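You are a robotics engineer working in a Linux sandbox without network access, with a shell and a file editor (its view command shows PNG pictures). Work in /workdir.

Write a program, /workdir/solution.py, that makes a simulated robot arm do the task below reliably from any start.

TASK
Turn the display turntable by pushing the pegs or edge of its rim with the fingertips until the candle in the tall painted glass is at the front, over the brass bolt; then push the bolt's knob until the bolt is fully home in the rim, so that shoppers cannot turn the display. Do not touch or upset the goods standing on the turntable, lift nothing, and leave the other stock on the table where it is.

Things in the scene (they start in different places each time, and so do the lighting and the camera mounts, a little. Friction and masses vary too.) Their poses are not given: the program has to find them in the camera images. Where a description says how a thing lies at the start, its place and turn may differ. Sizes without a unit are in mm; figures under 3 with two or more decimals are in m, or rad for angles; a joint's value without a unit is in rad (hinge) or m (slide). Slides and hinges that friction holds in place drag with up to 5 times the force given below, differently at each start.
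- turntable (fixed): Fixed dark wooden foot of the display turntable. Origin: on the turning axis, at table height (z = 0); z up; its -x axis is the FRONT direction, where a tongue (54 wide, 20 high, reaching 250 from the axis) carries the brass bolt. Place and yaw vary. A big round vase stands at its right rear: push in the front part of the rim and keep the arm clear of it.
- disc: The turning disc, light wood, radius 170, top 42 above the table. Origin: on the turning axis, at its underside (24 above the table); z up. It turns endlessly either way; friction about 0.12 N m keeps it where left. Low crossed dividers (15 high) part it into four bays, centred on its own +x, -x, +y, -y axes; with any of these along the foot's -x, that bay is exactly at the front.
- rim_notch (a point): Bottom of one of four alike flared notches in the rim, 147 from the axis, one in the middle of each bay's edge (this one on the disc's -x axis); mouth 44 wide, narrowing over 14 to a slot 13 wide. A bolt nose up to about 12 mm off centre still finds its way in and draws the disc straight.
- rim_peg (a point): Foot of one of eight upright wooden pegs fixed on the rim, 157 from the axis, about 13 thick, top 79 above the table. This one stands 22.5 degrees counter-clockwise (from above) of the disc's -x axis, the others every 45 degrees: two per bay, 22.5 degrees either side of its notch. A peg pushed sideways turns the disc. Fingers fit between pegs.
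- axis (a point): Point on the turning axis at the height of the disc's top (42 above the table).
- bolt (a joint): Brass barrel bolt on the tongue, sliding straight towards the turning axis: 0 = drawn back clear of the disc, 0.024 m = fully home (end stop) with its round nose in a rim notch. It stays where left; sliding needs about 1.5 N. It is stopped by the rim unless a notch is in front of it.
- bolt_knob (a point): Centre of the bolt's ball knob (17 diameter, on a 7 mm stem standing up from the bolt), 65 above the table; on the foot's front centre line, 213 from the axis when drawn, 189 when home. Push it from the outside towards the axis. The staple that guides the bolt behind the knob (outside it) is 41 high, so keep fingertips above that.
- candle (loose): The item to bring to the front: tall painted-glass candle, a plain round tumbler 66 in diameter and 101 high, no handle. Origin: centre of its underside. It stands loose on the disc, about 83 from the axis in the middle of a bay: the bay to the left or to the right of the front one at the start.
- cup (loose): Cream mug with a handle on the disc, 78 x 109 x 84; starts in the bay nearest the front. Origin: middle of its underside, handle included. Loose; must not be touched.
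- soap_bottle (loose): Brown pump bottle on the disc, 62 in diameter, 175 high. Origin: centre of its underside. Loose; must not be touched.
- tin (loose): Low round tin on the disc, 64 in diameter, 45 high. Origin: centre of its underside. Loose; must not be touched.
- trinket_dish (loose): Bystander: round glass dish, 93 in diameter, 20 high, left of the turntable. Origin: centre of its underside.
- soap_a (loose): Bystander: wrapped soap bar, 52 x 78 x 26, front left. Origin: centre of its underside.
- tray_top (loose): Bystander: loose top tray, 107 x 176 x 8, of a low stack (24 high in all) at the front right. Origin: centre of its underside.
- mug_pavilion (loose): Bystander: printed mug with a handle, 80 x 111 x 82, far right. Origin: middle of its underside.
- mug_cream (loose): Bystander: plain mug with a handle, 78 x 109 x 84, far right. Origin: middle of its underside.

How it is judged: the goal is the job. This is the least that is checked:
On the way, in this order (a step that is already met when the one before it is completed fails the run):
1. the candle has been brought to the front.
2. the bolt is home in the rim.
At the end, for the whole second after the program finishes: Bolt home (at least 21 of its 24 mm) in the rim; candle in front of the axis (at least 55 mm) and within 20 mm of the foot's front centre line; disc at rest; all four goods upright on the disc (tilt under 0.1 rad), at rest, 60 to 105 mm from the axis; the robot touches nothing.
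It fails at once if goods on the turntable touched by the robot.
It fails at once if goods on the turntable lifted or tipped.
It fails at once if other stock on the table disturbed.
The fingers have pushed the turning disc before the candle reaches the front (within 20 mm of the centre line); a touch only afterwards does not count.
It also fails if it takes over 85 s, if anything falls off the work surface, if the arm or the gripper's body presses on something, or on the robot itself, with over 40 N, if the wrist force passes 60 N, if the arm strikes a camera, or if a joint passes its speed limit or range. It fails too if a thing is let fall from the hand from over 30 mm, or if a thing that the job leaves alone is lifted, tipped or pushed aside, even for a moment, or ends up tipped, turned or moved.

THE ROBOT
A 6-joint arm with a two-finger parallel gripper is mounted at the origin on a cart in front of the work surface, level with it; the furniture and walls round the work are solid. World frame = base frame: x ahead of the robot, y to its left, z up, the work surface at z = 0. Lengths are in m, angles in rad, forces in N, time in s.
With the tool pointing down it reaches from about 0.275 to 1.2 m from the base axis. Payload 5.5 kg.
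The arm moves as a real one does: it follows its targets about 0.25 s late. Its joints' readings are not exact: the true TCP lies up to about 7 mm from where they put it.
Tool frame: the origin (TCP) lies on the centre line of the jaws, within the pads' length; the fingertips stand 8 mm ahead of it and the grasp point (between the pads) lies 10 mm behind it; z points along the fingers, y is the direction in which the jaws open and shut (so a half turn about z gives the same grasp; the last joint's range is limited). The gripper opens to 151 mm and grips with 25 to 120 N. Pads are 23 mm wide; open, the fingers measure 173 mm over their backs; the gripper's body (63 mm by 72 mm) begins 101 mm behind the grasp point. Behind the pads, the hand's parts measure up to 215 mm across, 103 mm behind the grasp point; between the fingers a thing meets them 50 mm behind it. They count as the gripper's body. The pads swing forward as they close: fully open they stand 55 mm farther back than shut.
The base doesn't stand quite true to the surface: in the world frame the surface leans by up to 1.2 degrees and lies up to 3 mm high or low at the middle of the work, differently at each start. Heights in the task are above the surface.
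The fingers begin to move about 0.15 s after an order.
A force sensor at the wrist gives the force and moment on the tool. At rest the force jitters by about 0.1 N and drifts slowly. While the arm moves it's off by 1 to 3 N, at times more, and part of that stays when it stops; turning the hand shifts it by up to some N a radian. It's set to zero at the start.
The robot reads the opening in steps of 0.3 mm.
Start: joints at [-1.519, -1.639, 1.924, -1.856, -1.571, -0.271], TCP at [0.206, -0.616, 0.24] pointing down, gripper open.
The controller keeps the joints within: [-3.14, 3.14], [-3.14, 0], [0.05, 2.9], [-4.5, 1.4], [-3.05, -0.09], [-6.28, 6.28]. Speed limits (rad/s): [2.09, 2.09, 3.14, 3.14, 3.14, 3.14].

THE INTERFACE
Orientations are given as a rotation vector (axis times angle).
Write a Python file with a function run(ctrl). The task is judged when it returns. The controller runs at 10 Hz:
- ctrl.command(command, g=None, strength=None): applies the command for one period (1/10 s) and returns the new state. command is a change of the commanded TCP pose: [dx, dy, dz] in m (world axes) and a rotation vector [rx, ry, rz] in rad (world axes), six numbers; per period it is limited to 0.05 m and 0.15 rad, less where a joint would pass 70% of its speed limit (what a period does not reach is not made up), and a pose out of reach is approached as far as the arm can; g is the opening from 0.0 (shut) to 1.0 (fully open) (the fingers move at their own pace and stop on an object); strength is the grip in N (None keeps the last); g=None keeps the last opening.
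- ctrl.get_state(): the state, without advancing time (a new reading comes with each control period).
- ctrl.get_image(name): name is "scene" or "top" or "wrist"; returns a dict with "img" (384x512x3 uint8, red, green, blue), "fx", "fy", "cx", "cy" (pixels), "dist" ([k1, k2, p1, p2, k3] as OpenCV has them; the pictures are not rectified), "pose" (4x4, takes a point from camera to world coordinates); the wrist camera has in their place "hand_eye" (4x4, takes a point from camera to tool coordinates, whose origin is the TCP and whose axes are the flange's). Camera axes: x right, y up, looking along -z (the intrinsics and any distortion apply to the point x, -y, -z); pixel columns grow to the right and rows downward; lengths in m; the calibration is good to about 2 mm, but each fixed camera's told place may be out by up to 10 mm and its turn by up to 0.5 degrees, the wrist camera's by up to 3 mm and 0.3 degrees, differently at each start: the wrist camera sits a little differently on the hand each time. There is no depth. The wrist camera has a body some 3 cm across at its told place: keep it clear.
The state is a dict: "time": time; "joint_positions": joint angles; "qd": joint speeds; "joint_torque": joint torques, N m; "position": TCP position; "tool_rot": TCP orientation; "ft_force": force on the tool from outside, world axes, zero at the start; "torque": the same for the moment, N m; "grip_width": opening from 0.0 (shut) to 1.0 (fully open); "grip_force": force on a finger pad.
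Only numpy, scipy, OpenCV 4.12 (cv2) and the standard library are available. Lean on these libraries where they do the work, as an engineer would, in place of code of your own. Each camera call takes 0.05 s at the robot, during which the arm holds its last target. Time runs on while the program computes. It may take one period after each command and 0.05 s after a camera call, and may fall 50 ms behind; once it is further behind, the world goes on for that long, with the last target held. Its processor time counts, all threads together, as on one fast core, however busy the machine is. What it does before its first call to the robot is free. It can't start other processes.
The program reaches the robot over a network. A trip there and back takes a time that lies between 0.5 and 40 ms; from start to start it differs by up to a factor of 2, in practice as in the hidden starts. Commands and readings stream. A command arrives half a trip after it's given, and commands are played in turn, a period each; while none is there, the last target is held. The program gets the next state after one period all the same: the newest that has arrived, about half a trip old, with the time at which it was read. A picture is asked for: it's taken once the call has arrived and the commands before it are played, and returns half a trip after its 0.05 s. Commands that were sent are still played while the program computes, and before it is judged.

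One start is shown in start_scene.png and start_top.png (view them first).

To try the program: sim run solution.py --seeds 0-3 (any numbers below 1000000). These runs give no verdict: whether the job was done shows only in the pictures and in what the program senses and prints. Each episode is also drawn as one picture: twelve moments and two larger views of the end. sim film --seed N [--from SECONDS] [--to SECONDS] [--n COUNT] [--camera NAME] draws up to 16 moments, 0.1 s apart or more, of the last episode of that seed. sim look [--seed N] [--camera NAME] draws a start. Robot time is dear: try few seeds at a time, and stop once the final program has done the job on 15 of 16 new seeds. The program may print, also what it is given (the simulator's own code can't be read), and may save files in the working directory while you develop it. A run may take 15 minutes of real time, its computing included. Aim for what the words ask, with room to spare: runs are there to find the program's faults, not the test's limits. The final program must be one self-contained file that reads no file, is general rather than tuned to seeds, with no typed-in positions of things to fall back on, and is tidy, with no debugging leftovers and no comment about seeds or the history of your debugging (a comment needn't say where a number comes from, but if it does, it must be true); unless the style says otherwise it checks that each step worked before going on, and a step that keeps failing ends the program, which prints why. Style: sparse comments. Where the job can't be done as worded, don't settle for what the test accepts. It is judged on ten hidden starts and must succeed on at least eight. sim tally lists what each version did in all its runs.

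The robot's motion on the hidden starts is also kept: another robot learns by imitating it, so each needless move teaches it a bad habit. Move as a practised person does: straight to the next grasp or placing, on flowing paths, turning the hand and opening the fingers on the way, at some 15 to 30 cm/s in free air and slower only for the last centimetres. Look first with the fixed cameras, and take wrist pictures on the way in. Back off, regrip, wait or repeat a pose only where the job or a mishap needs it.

View /workdir/start_scene.png

View /workdir/start_top.png

```bash
cd /workdir; ls -la; sim --help; sim run --help; sim look --help; nproc; python3 -c "import cv2,scipy;print(cv2.__version__,scipy.__version__)"; pip list 2>/dev/null
```

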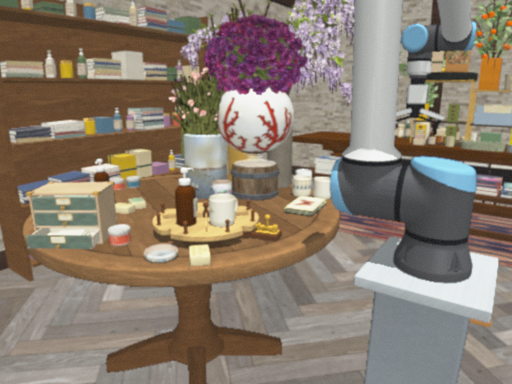

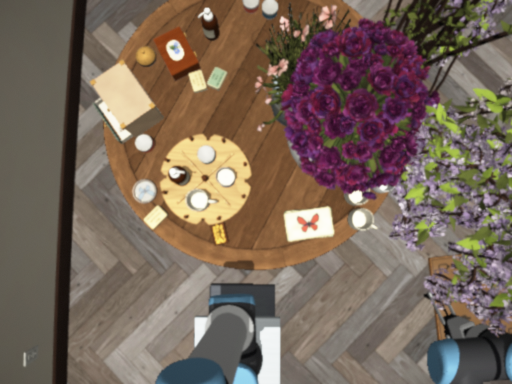

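```text
total 632
drwxr-xr-x  3 agent agent   4096 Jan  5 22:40 .
drwxr-xr-x 23 root  root    4096 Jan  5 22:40 ..
drwxr-xr-x  2 agent agent   4096 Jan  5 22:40 pics
-rw-r--r--  1 agent agent 332125 Jan  1  1970 start_scene.png
-rw-r--r--  1 agent agent 296833 Jan  1  1970 start_top.png
usage: sim [-h] {run,look,film,tally} ...

positional arguments:
  {run,look,film,tally}

options:
  -h, --help            show this help message and exit
usage: sim run [-h] [--seeds SEEDS] [--film] program

positional arguments:
  program

options:
  -h, --help     show this help message and exit
  --seeds SEEDS
  --film
usage: sim look [-h] [--seed SEED] [--camera CAMERA]

options:
  -h, --help       show this help message and exit
  --seed SEED
  --camera CAMERA
4
4.12.0 1.16.1
```

```bash
cd /workdir; mkdir -p data; cat > grab.py <<'E'
import pickle,os,time,numpy as np
def run(ctrl):
    d={n:ctrl.get_image(n) for n in ("top","scene","wrist")}
    d['top2']=ctrl.get_image('top')
    d['s']=ctrl.get_state()
    tag="%.5f"%d['top']['pose'][0][3]
    pickle.dump(d,open('data/g_%s.pkl'%tag,'wb'))
    print(tag)
    np.set_printoptions(precision=4,suppress=True)
    for n in ("top","scene","wrist"): print({k:v for k,v in d[n].items() if k!='img'})
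    print(d['s'])
E
time sim run grab.py --seeds 0-1; ls data pics
```

```text
seed 0: ran (1.59 s)
  peaks (forces smoothed over 0.04 s; joint_speed as a share of its limit): {'wrist_N': 0.04, 'joint_speed': 0.0}
  printed:
    0.49858
    {'fx': 381.9817324845848, 'fy': 381.9817324845848, 'cx': 252.8547813422219, 'cy': 189.03511733909218, 'dist': array([-0.0567,  0.    ,  0.    ,  0.    ,  0.    ]), 'pose': array([[-0.0002,  0.9957, -0.0921,  0.4986],
           [-1.    , -0.0011, -0.0097, -0.0426],
           [-0.0097,  0.0921,  0.9957,  1.4333],
           [ 0.    ,  0.    ,  0.    ,  1.    ]])}
    {'fx': 372.86918763401513, 'fy': 372.86918763401513, 'cx': 250.09433175654345, 'cy': 193.37624198546195, 'dist': array([-0.067,  0.   ,  0.   ,  0.   ,  0.   ]), 'pose': array([[-0.8247,  0.1406, -0.5478, -0.1309],
           [-0.5647, -0.2574,  0.7841,  0.9624],
           [-0.0308,  0.956 ,  0.2917,  0.4451],
           [ 0.    ,  0.    ,  0.    ,  1.    ]])}
    {'fx': 288.9113588426218, 'fy': 288.9113588426218, 'cx': 256.12110696480937, 'cy': 194.21191280837502, 'dist': array([-0.0626,  0.    ,  0.    ,  0.    ,  0.    ]), 'hand_eye': array([[ 0.0007,  0.9334,  0.3589,  0.0971],
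           [ 1.    , -0.0004, -0.0007,  0.0008],
           [-0.0005,  0.3589, -0.9334, -0.2154],
           [ 0.    ,  0.    ,  0.    ,  1.    ]])}
    {'time': 0.2833, 'joint_positions': array([-1.519 , -1.6387,  1.9242, -1.8563, -1.5708, -0.271 ]), 'qd': array([ 0.0002, -0.0001, -0.0004,  0.0005,  0.0001,  0.0001]), 'joint_torque': array([ -0.3951, -39.8317, -47.2471,  -4.5022,   0.0003,  -0.0188]), 'position': array([ 0.2062, -0.6164,  0.24  ]), 'tool_rot': array([-2.5496,  1.8356,  0.    ]), 'ft_force': array([ 0.0234, -0.1139,  0.036 ]), 'torque': array([-0.008 ,  0.001 ,  0.0013]), 'grip_force': 0.0, 'grip_width': 0.9990716180371354}
seed 1: ran (1.6 s)
  peaks (forces smoothed over 0.04 s; joint_speed as a share of its limit): {'wrist_N': 0.04, 'joint_speed': 0.0}
  printed:
    0.51649
    {'fx': 381.9817324845848, 'fy': 381.9817324845848, 'cx': 252.8547813422219, 'cy': 189.03511733909218, 'dist': array([-0.0567,  0.    ,  0.    ,  0.    ,  0.    ]), 'pose': array([[-0.0191,  0.9984, -0.0527,  0.5165],
           [-0.9998, -0.0189,  0.0047, -0.0343],
           [ 0.0037,  0.0527,  0.9986,  1.4245],
           [ 0.    ,  0.    ,  0.    ,  1.    ]])}
    {'fx': 372.86918763401513, 'fy': 372.86918763401513, 'cx': 250.09433175654345, 'cy': 193.37624198546195, 'dist': array([-0.067,  0.   ,  0.   ,  0.   ,  0.   ]), 'pose': array([[-0.8057,  0.18  , -0.5643, -0.106 ],
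           [-0.5923, -0.232 ,  0.7716,  0.9873],
           [ 0.008 ,  0.9559,  0.2935,  0.4404],
           [ 0.    ,  0.    ,  0.    ,  1.    ]])}
    {'fx': 288.9113588426218, 'fy': 288.9113588426218, 'cx': 256.12110696480937, 'cy': 194.21191280837502, 'dist': array([-0.0626,  0.    ,  0.    ,  0.    ,  0.    ]), 'hand_eye': array([[ 0.0007,  0.9334,  0.3589,  0.0971],
           [ 1.    , -0.0004, -0.0007,  0.0008],
           [-0.0005,  0.3589, -0.9334, -0.2154],
           [ 0.    ,  0.    ,  0.    ,  1.    ]])}
    {'time': 0.2917, 'joint_positions': array([-1.519 , -1.6387,  1.9242, -1.8563, -1.5708, -0.271 ]), 'qd': array([-0.0001,  0.0008,  0.0008, -0.0008,  0.    ,  0.0001]), 'joint_torque': array([  0.6932, -40.765 , -47.0443,  -4.4766,   0.0534,  -0.0437]), 'position': array([ 0.2062, -0.6165,  0.24  ]), 'tool_rot': array([ 2.5495, -1.8356,  0.    ]), 'ft_force': array([-0.0169, -0.0672, -0.0195]), 'torque': array([-0.0051,  0.004 ,  0.0031]), 'grip_force': 0.0, 'grip_width': 0.9990716180371354}
2 run
data:
g_0.49858.pkl
g_0.51649.pkl

pics:

real	0m9.766s
user	0m0.025s
sys	0m0.003s
```

```bash
cd /workdir; sed -i '/for n in ("top","scene","wrist"): print/d;/print(d\[.s.\])/d' grab.py; sim run grab.py --seeds 2-11 | grep -E "^seed|^    0" | paste - - | tee data/seeds.txt
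python3 - <<'E'
import os,re
m={0:'0.49858',1:'0.51649'}
for l in open('data/seeds.txt'):
    m[int(re.match(r'seed (\d+)',l).group(1))]=l.split()[-1]
for k,v in m.items(): os.rename(f'data/g_{v}.pkl',f'data/s{k}.pkl')
E
cat > util.py <<'E'
import pickle,numpy as np,cv2
def load(s): return pickle.load(open(f'data/s{s}.pkl','rb'))
def proj(c,P,pose=None):
    T=np.linalg.inv(c['pose'] if pose is None else pose); p=np.atleast_2d(P)@T[:3,:3].T+T[:3,3]
    x=p[:,0]/-p[:,2]; y=p[:,1]/p[:,2]; k=1+c['dist'][0]*(x*x+y*y)
    return np.c_[c['fx']*x*k+c['cx'],c['fy']*y*k+c['cy']]
def grid(ims,n,name):
    while len(ims)%n: ims.append(ims[0]*0)
    cv2.imwrite(name,np.vstack([np.hstack(ims[i:i+n]) for i in range(0,len(ims),n)])[...,::-1])
E
python3 - <<'E'
from util import *
grid([cv2.resize(load(s)['top']['img'][100:280,120:300],None,fx=2.6,fy=2.6,interpolation=cv2.INTER_CUBIC) for s in range(12)],4,'t.png')
grid([cv2.resize(load(s)['scene']['img'][140:290,110:330],None,fx=2.6,fy=2.6,interpolation=cv2.INTER_CUBIC) for s in range(12)],3,'s.png')
grid([cv2.resize(load(0)['wrist']['img'],None,fx=2,fy=2)],1,'w.png')
E
```

View /workdir/t.png

View /workdir/s.png

View /workdir/w.png

```text
seed 2: ran (1.6 s)	    0.47757
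seed 3: ran (1.57 s)	    0.46873
seed 4: ran (1.59 s)	    0.51260
seed 5: ran (1.59 s)	    0.47214
seed 6: ran (1.59 s)	    0.49835
seed 7: ran (1.59 s)	    0.47991
seed 8: ran (1.56 s)	    0.48044
seed 9: ran (1.58 s)	    0.49122
seed 10: ran (1.58 s)	    0.50430
seed 11: ran (1.58 s)	    0.45928
```

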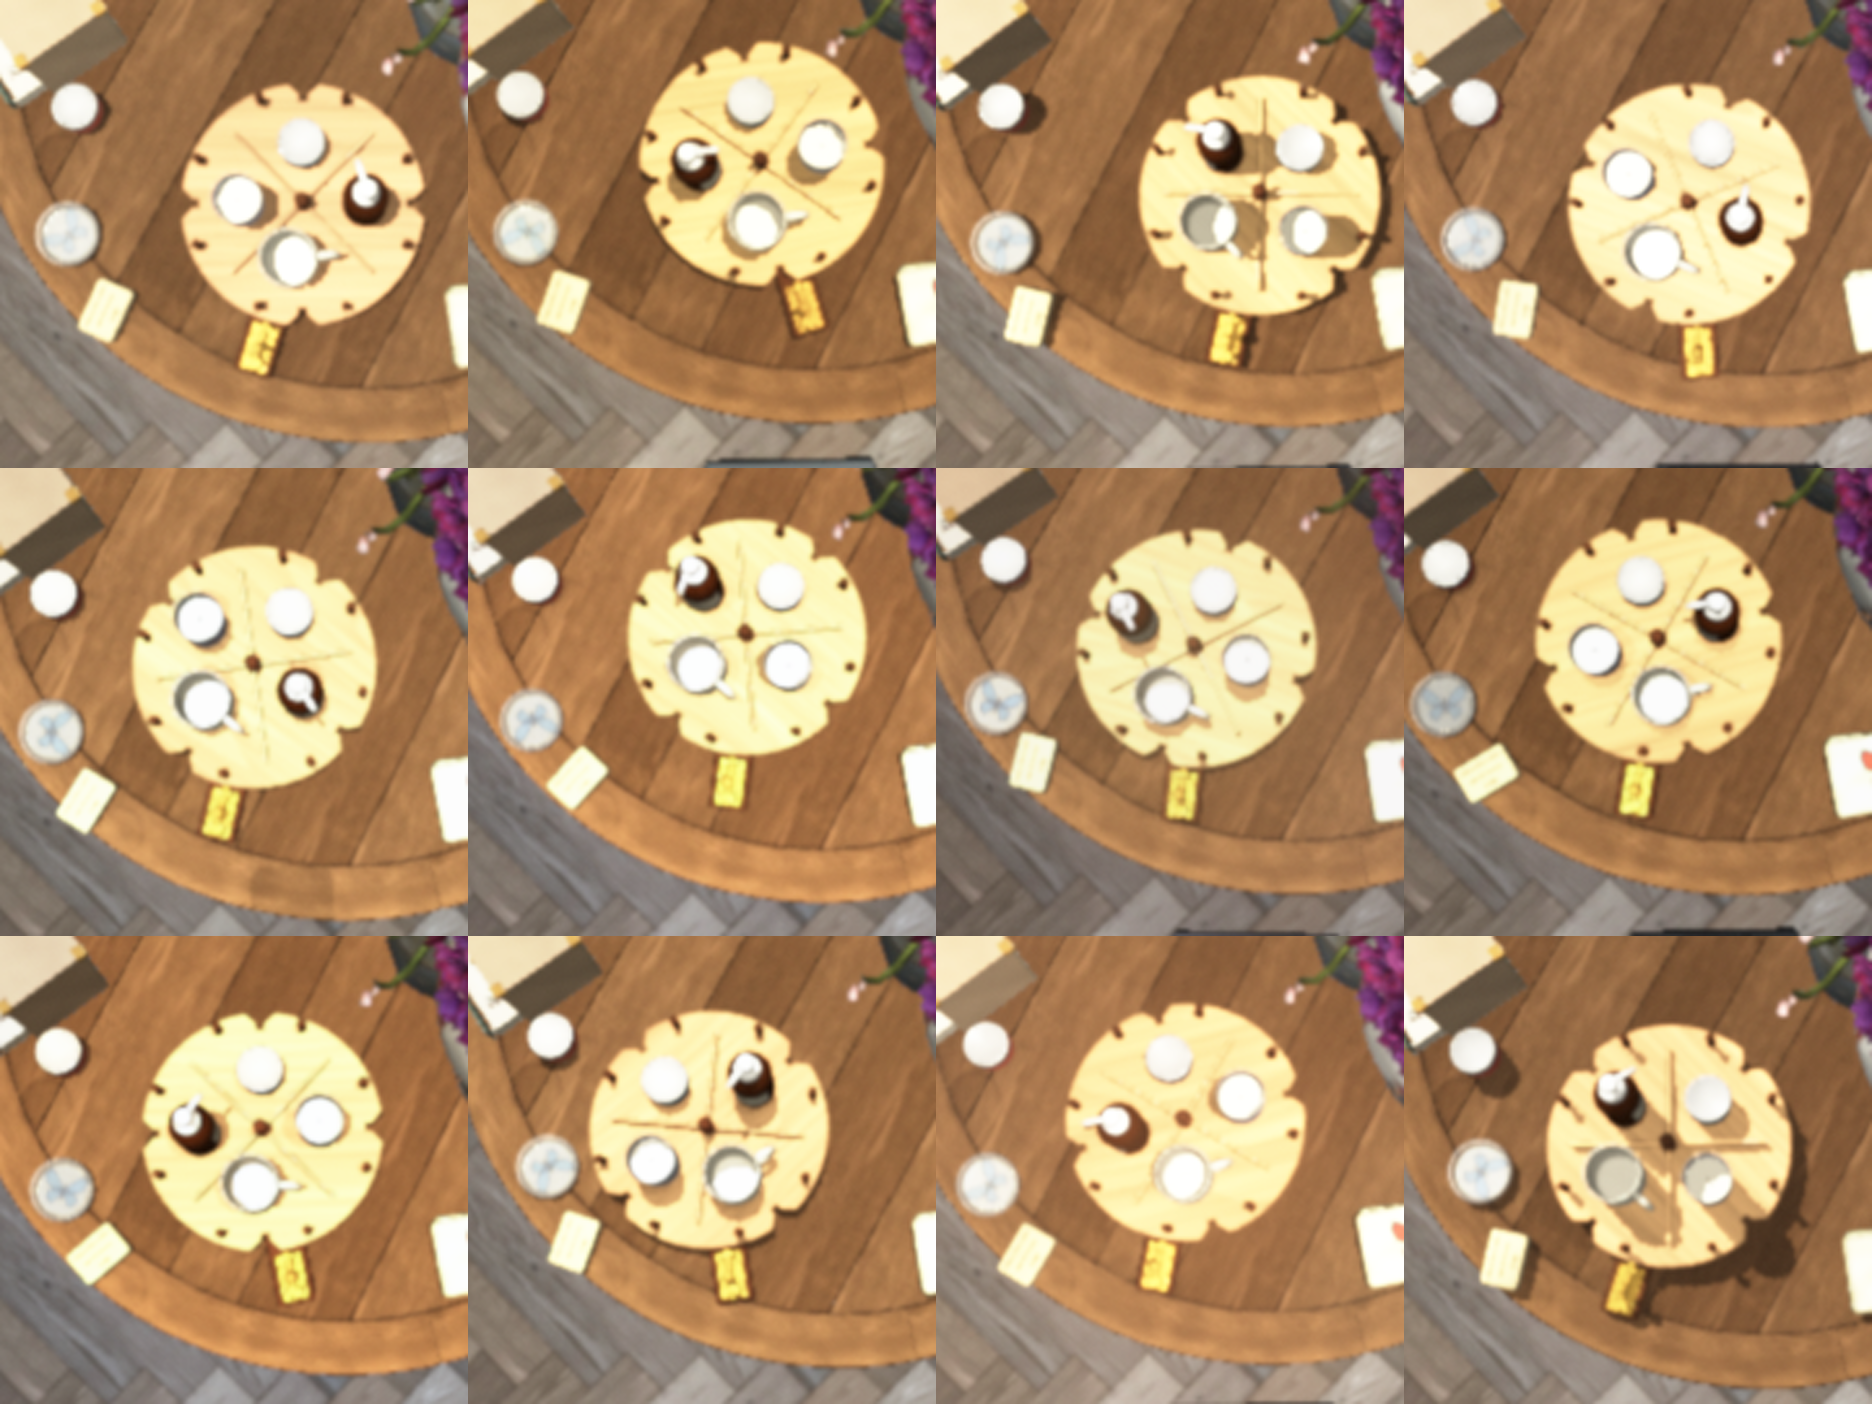

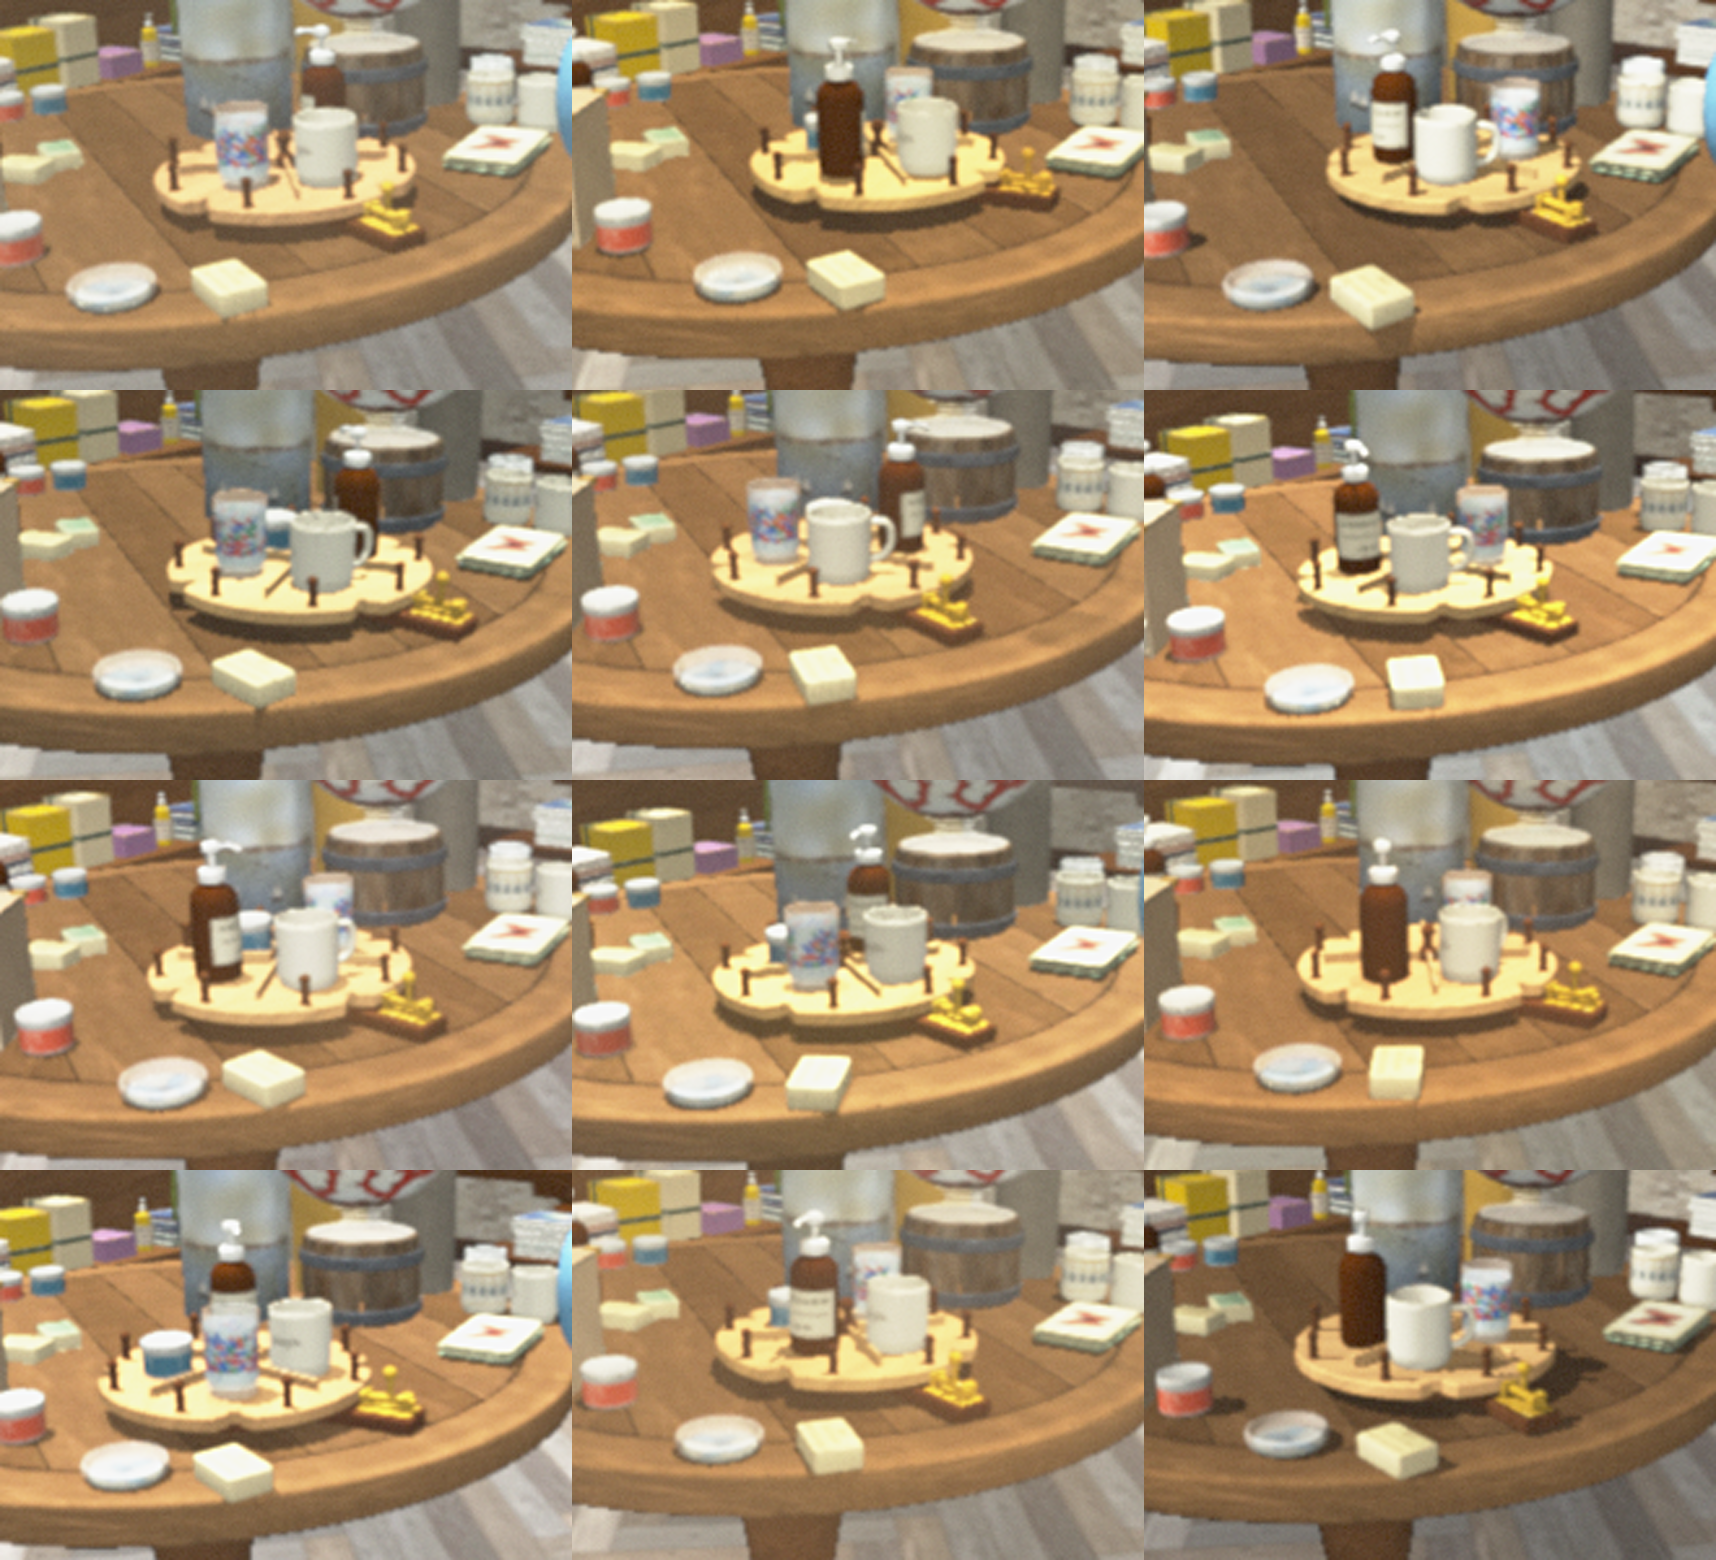

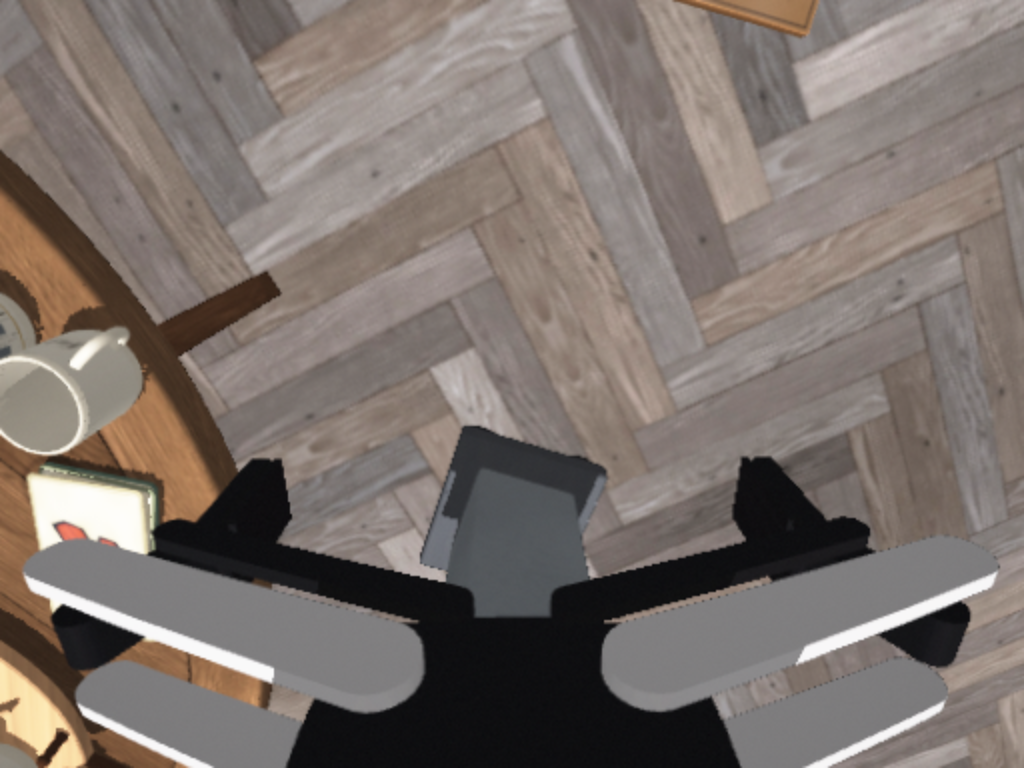

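```bash
cd /workdir; cat > vis.py <<'E'
from dataclasses import dataclass, replace

import cv2
import numpy as np
from scipy.interpolate import BSpline
from scipy.ndimage import gaussian_filter1d, map_coordinates
from scipy.optimize import least_squares
from scipy.spatial.transform import Rotation

DISC_R, DISC_TOP, DISC_UNDER = 0.170, 0.042, 0.024
NOTCH_R, SLOT_HALF, MOUTH_HALF, FLARE = 0.147, 0.0065, 0.022, 0.014
BAY, GOODS_R = np.pi / 2, 0.083


class Failure(Exception):
    pass


def wrap(angle, period=2 * np.pi):
    return (angle + period / 2) % period - period / 2


def polar(angle, radius, height, side=0.0):
    c, s = np.cos(angle), np.sin(angle)
    return np.stack(np.broadcast_arrays(radius * c - side * s, radius * s + side * c, height), -1)


@dataclass
class Turntable:
    origin: np.ndarray
    lean: np.ndarray
    bay: float = 0.0
    front: float = 0.0

    def point(self, angle, radius, height, side=0.0):
        frame = Rotation.from_rotvec([*self.lean, 0]).as_matrix()
        return self.origin + polar(angle, radius, height, side) @ frame.T


class View:
    def __init__(self, shot, pose):
        self.rgb = shot["img"].astype(np.float32)
        self.focal = np.array([shot["fx"], shot["fy"]])
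        self.centre = np.array([shot["cx"], shot["cy"]])
        self.dist = shot["dist"]
        self.axes = np.asarray(pose)[:3, :3] * [1, -1, -1]
        self.eye = np.asarray(pose)[:3, 3]

    def project(self, points):
        p = (points - self.eye) @ self.axes
        xy = p[..., :2] / p[..., 2:]
        r2 = np.minimum((xy ** 2).sum(-1, keepdims=True), 2.0)
        k1, k2, _, _, k3 = self.dist
        return self.centre + self.focal * xy * (1 + r2 * (k1 + r2 * (k2 + r2 * k3)))

    def colour(self, points):
        uv = self.project(points).astype(np.float32)
        rgb = cv2.remap(self.rgb, uv.reshape(len(uv), -1, 2), None, cv2.INTER_LINEAR)
        return rgb.reshape(points.shape)
E
python3 - <<'E'
from util import *; from vis import *
d=load(0)
grid([cv2.resize(d[n]['img'],None,fx=2,fy=2) for n in('top','scene')],2,'w.png')
ims=[]
for s in range(12):
    d=load(s); v=View(d['top'],d['top']['pose'])
    st=.004
    g=np.stack(np.broadcast_arrays(np.arange(.2,1.2,st)[:,None],np.arange(-.6,.6,st),DISC_TOP),-1)
    c=v.colour(g); 
    r=np.hypot(*np.mgrid[-50:51,-50:51])*st
    m=((r>.125)&(r<.2)).astype(np.float32)
    sc=cv2.matchTemplate(c[...,1].copy(),(r<DISC_R).astype(np.float32),cv2.TM_CCOEFF_NORMED,mask=m)
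    i,j=np.unravel_index(np.nanargmax(sc),sc.shape); print(s,g[i+50,j+50],sc.max())
E
```

View /workdir/w.png

```text
0 [0.668 0.032 0.042] 0.845675
1 [0.688 0.032 0.042] 0.8624767
2 [ 0.668 -0.008  0.042] 0.82483387
3 [0.648 0.04  0.042] 0.8805818
4 [0.68  0.076 0.042] 0.86326873
5 [0.712 0.048 0.042] 0.85990936
6 [0.676 0.072 0.042] 0.8611891
7 [0.692 0.06  0.042] 0.85571647
8 [0.676 0.064 0.042] 0.8616689
9 [0.68  0.128 0.042] 0.8383342
10 [0.68  0.076 0.042] 0.86604095
11 [0.656 0.076 0.042] 0.84513175
```

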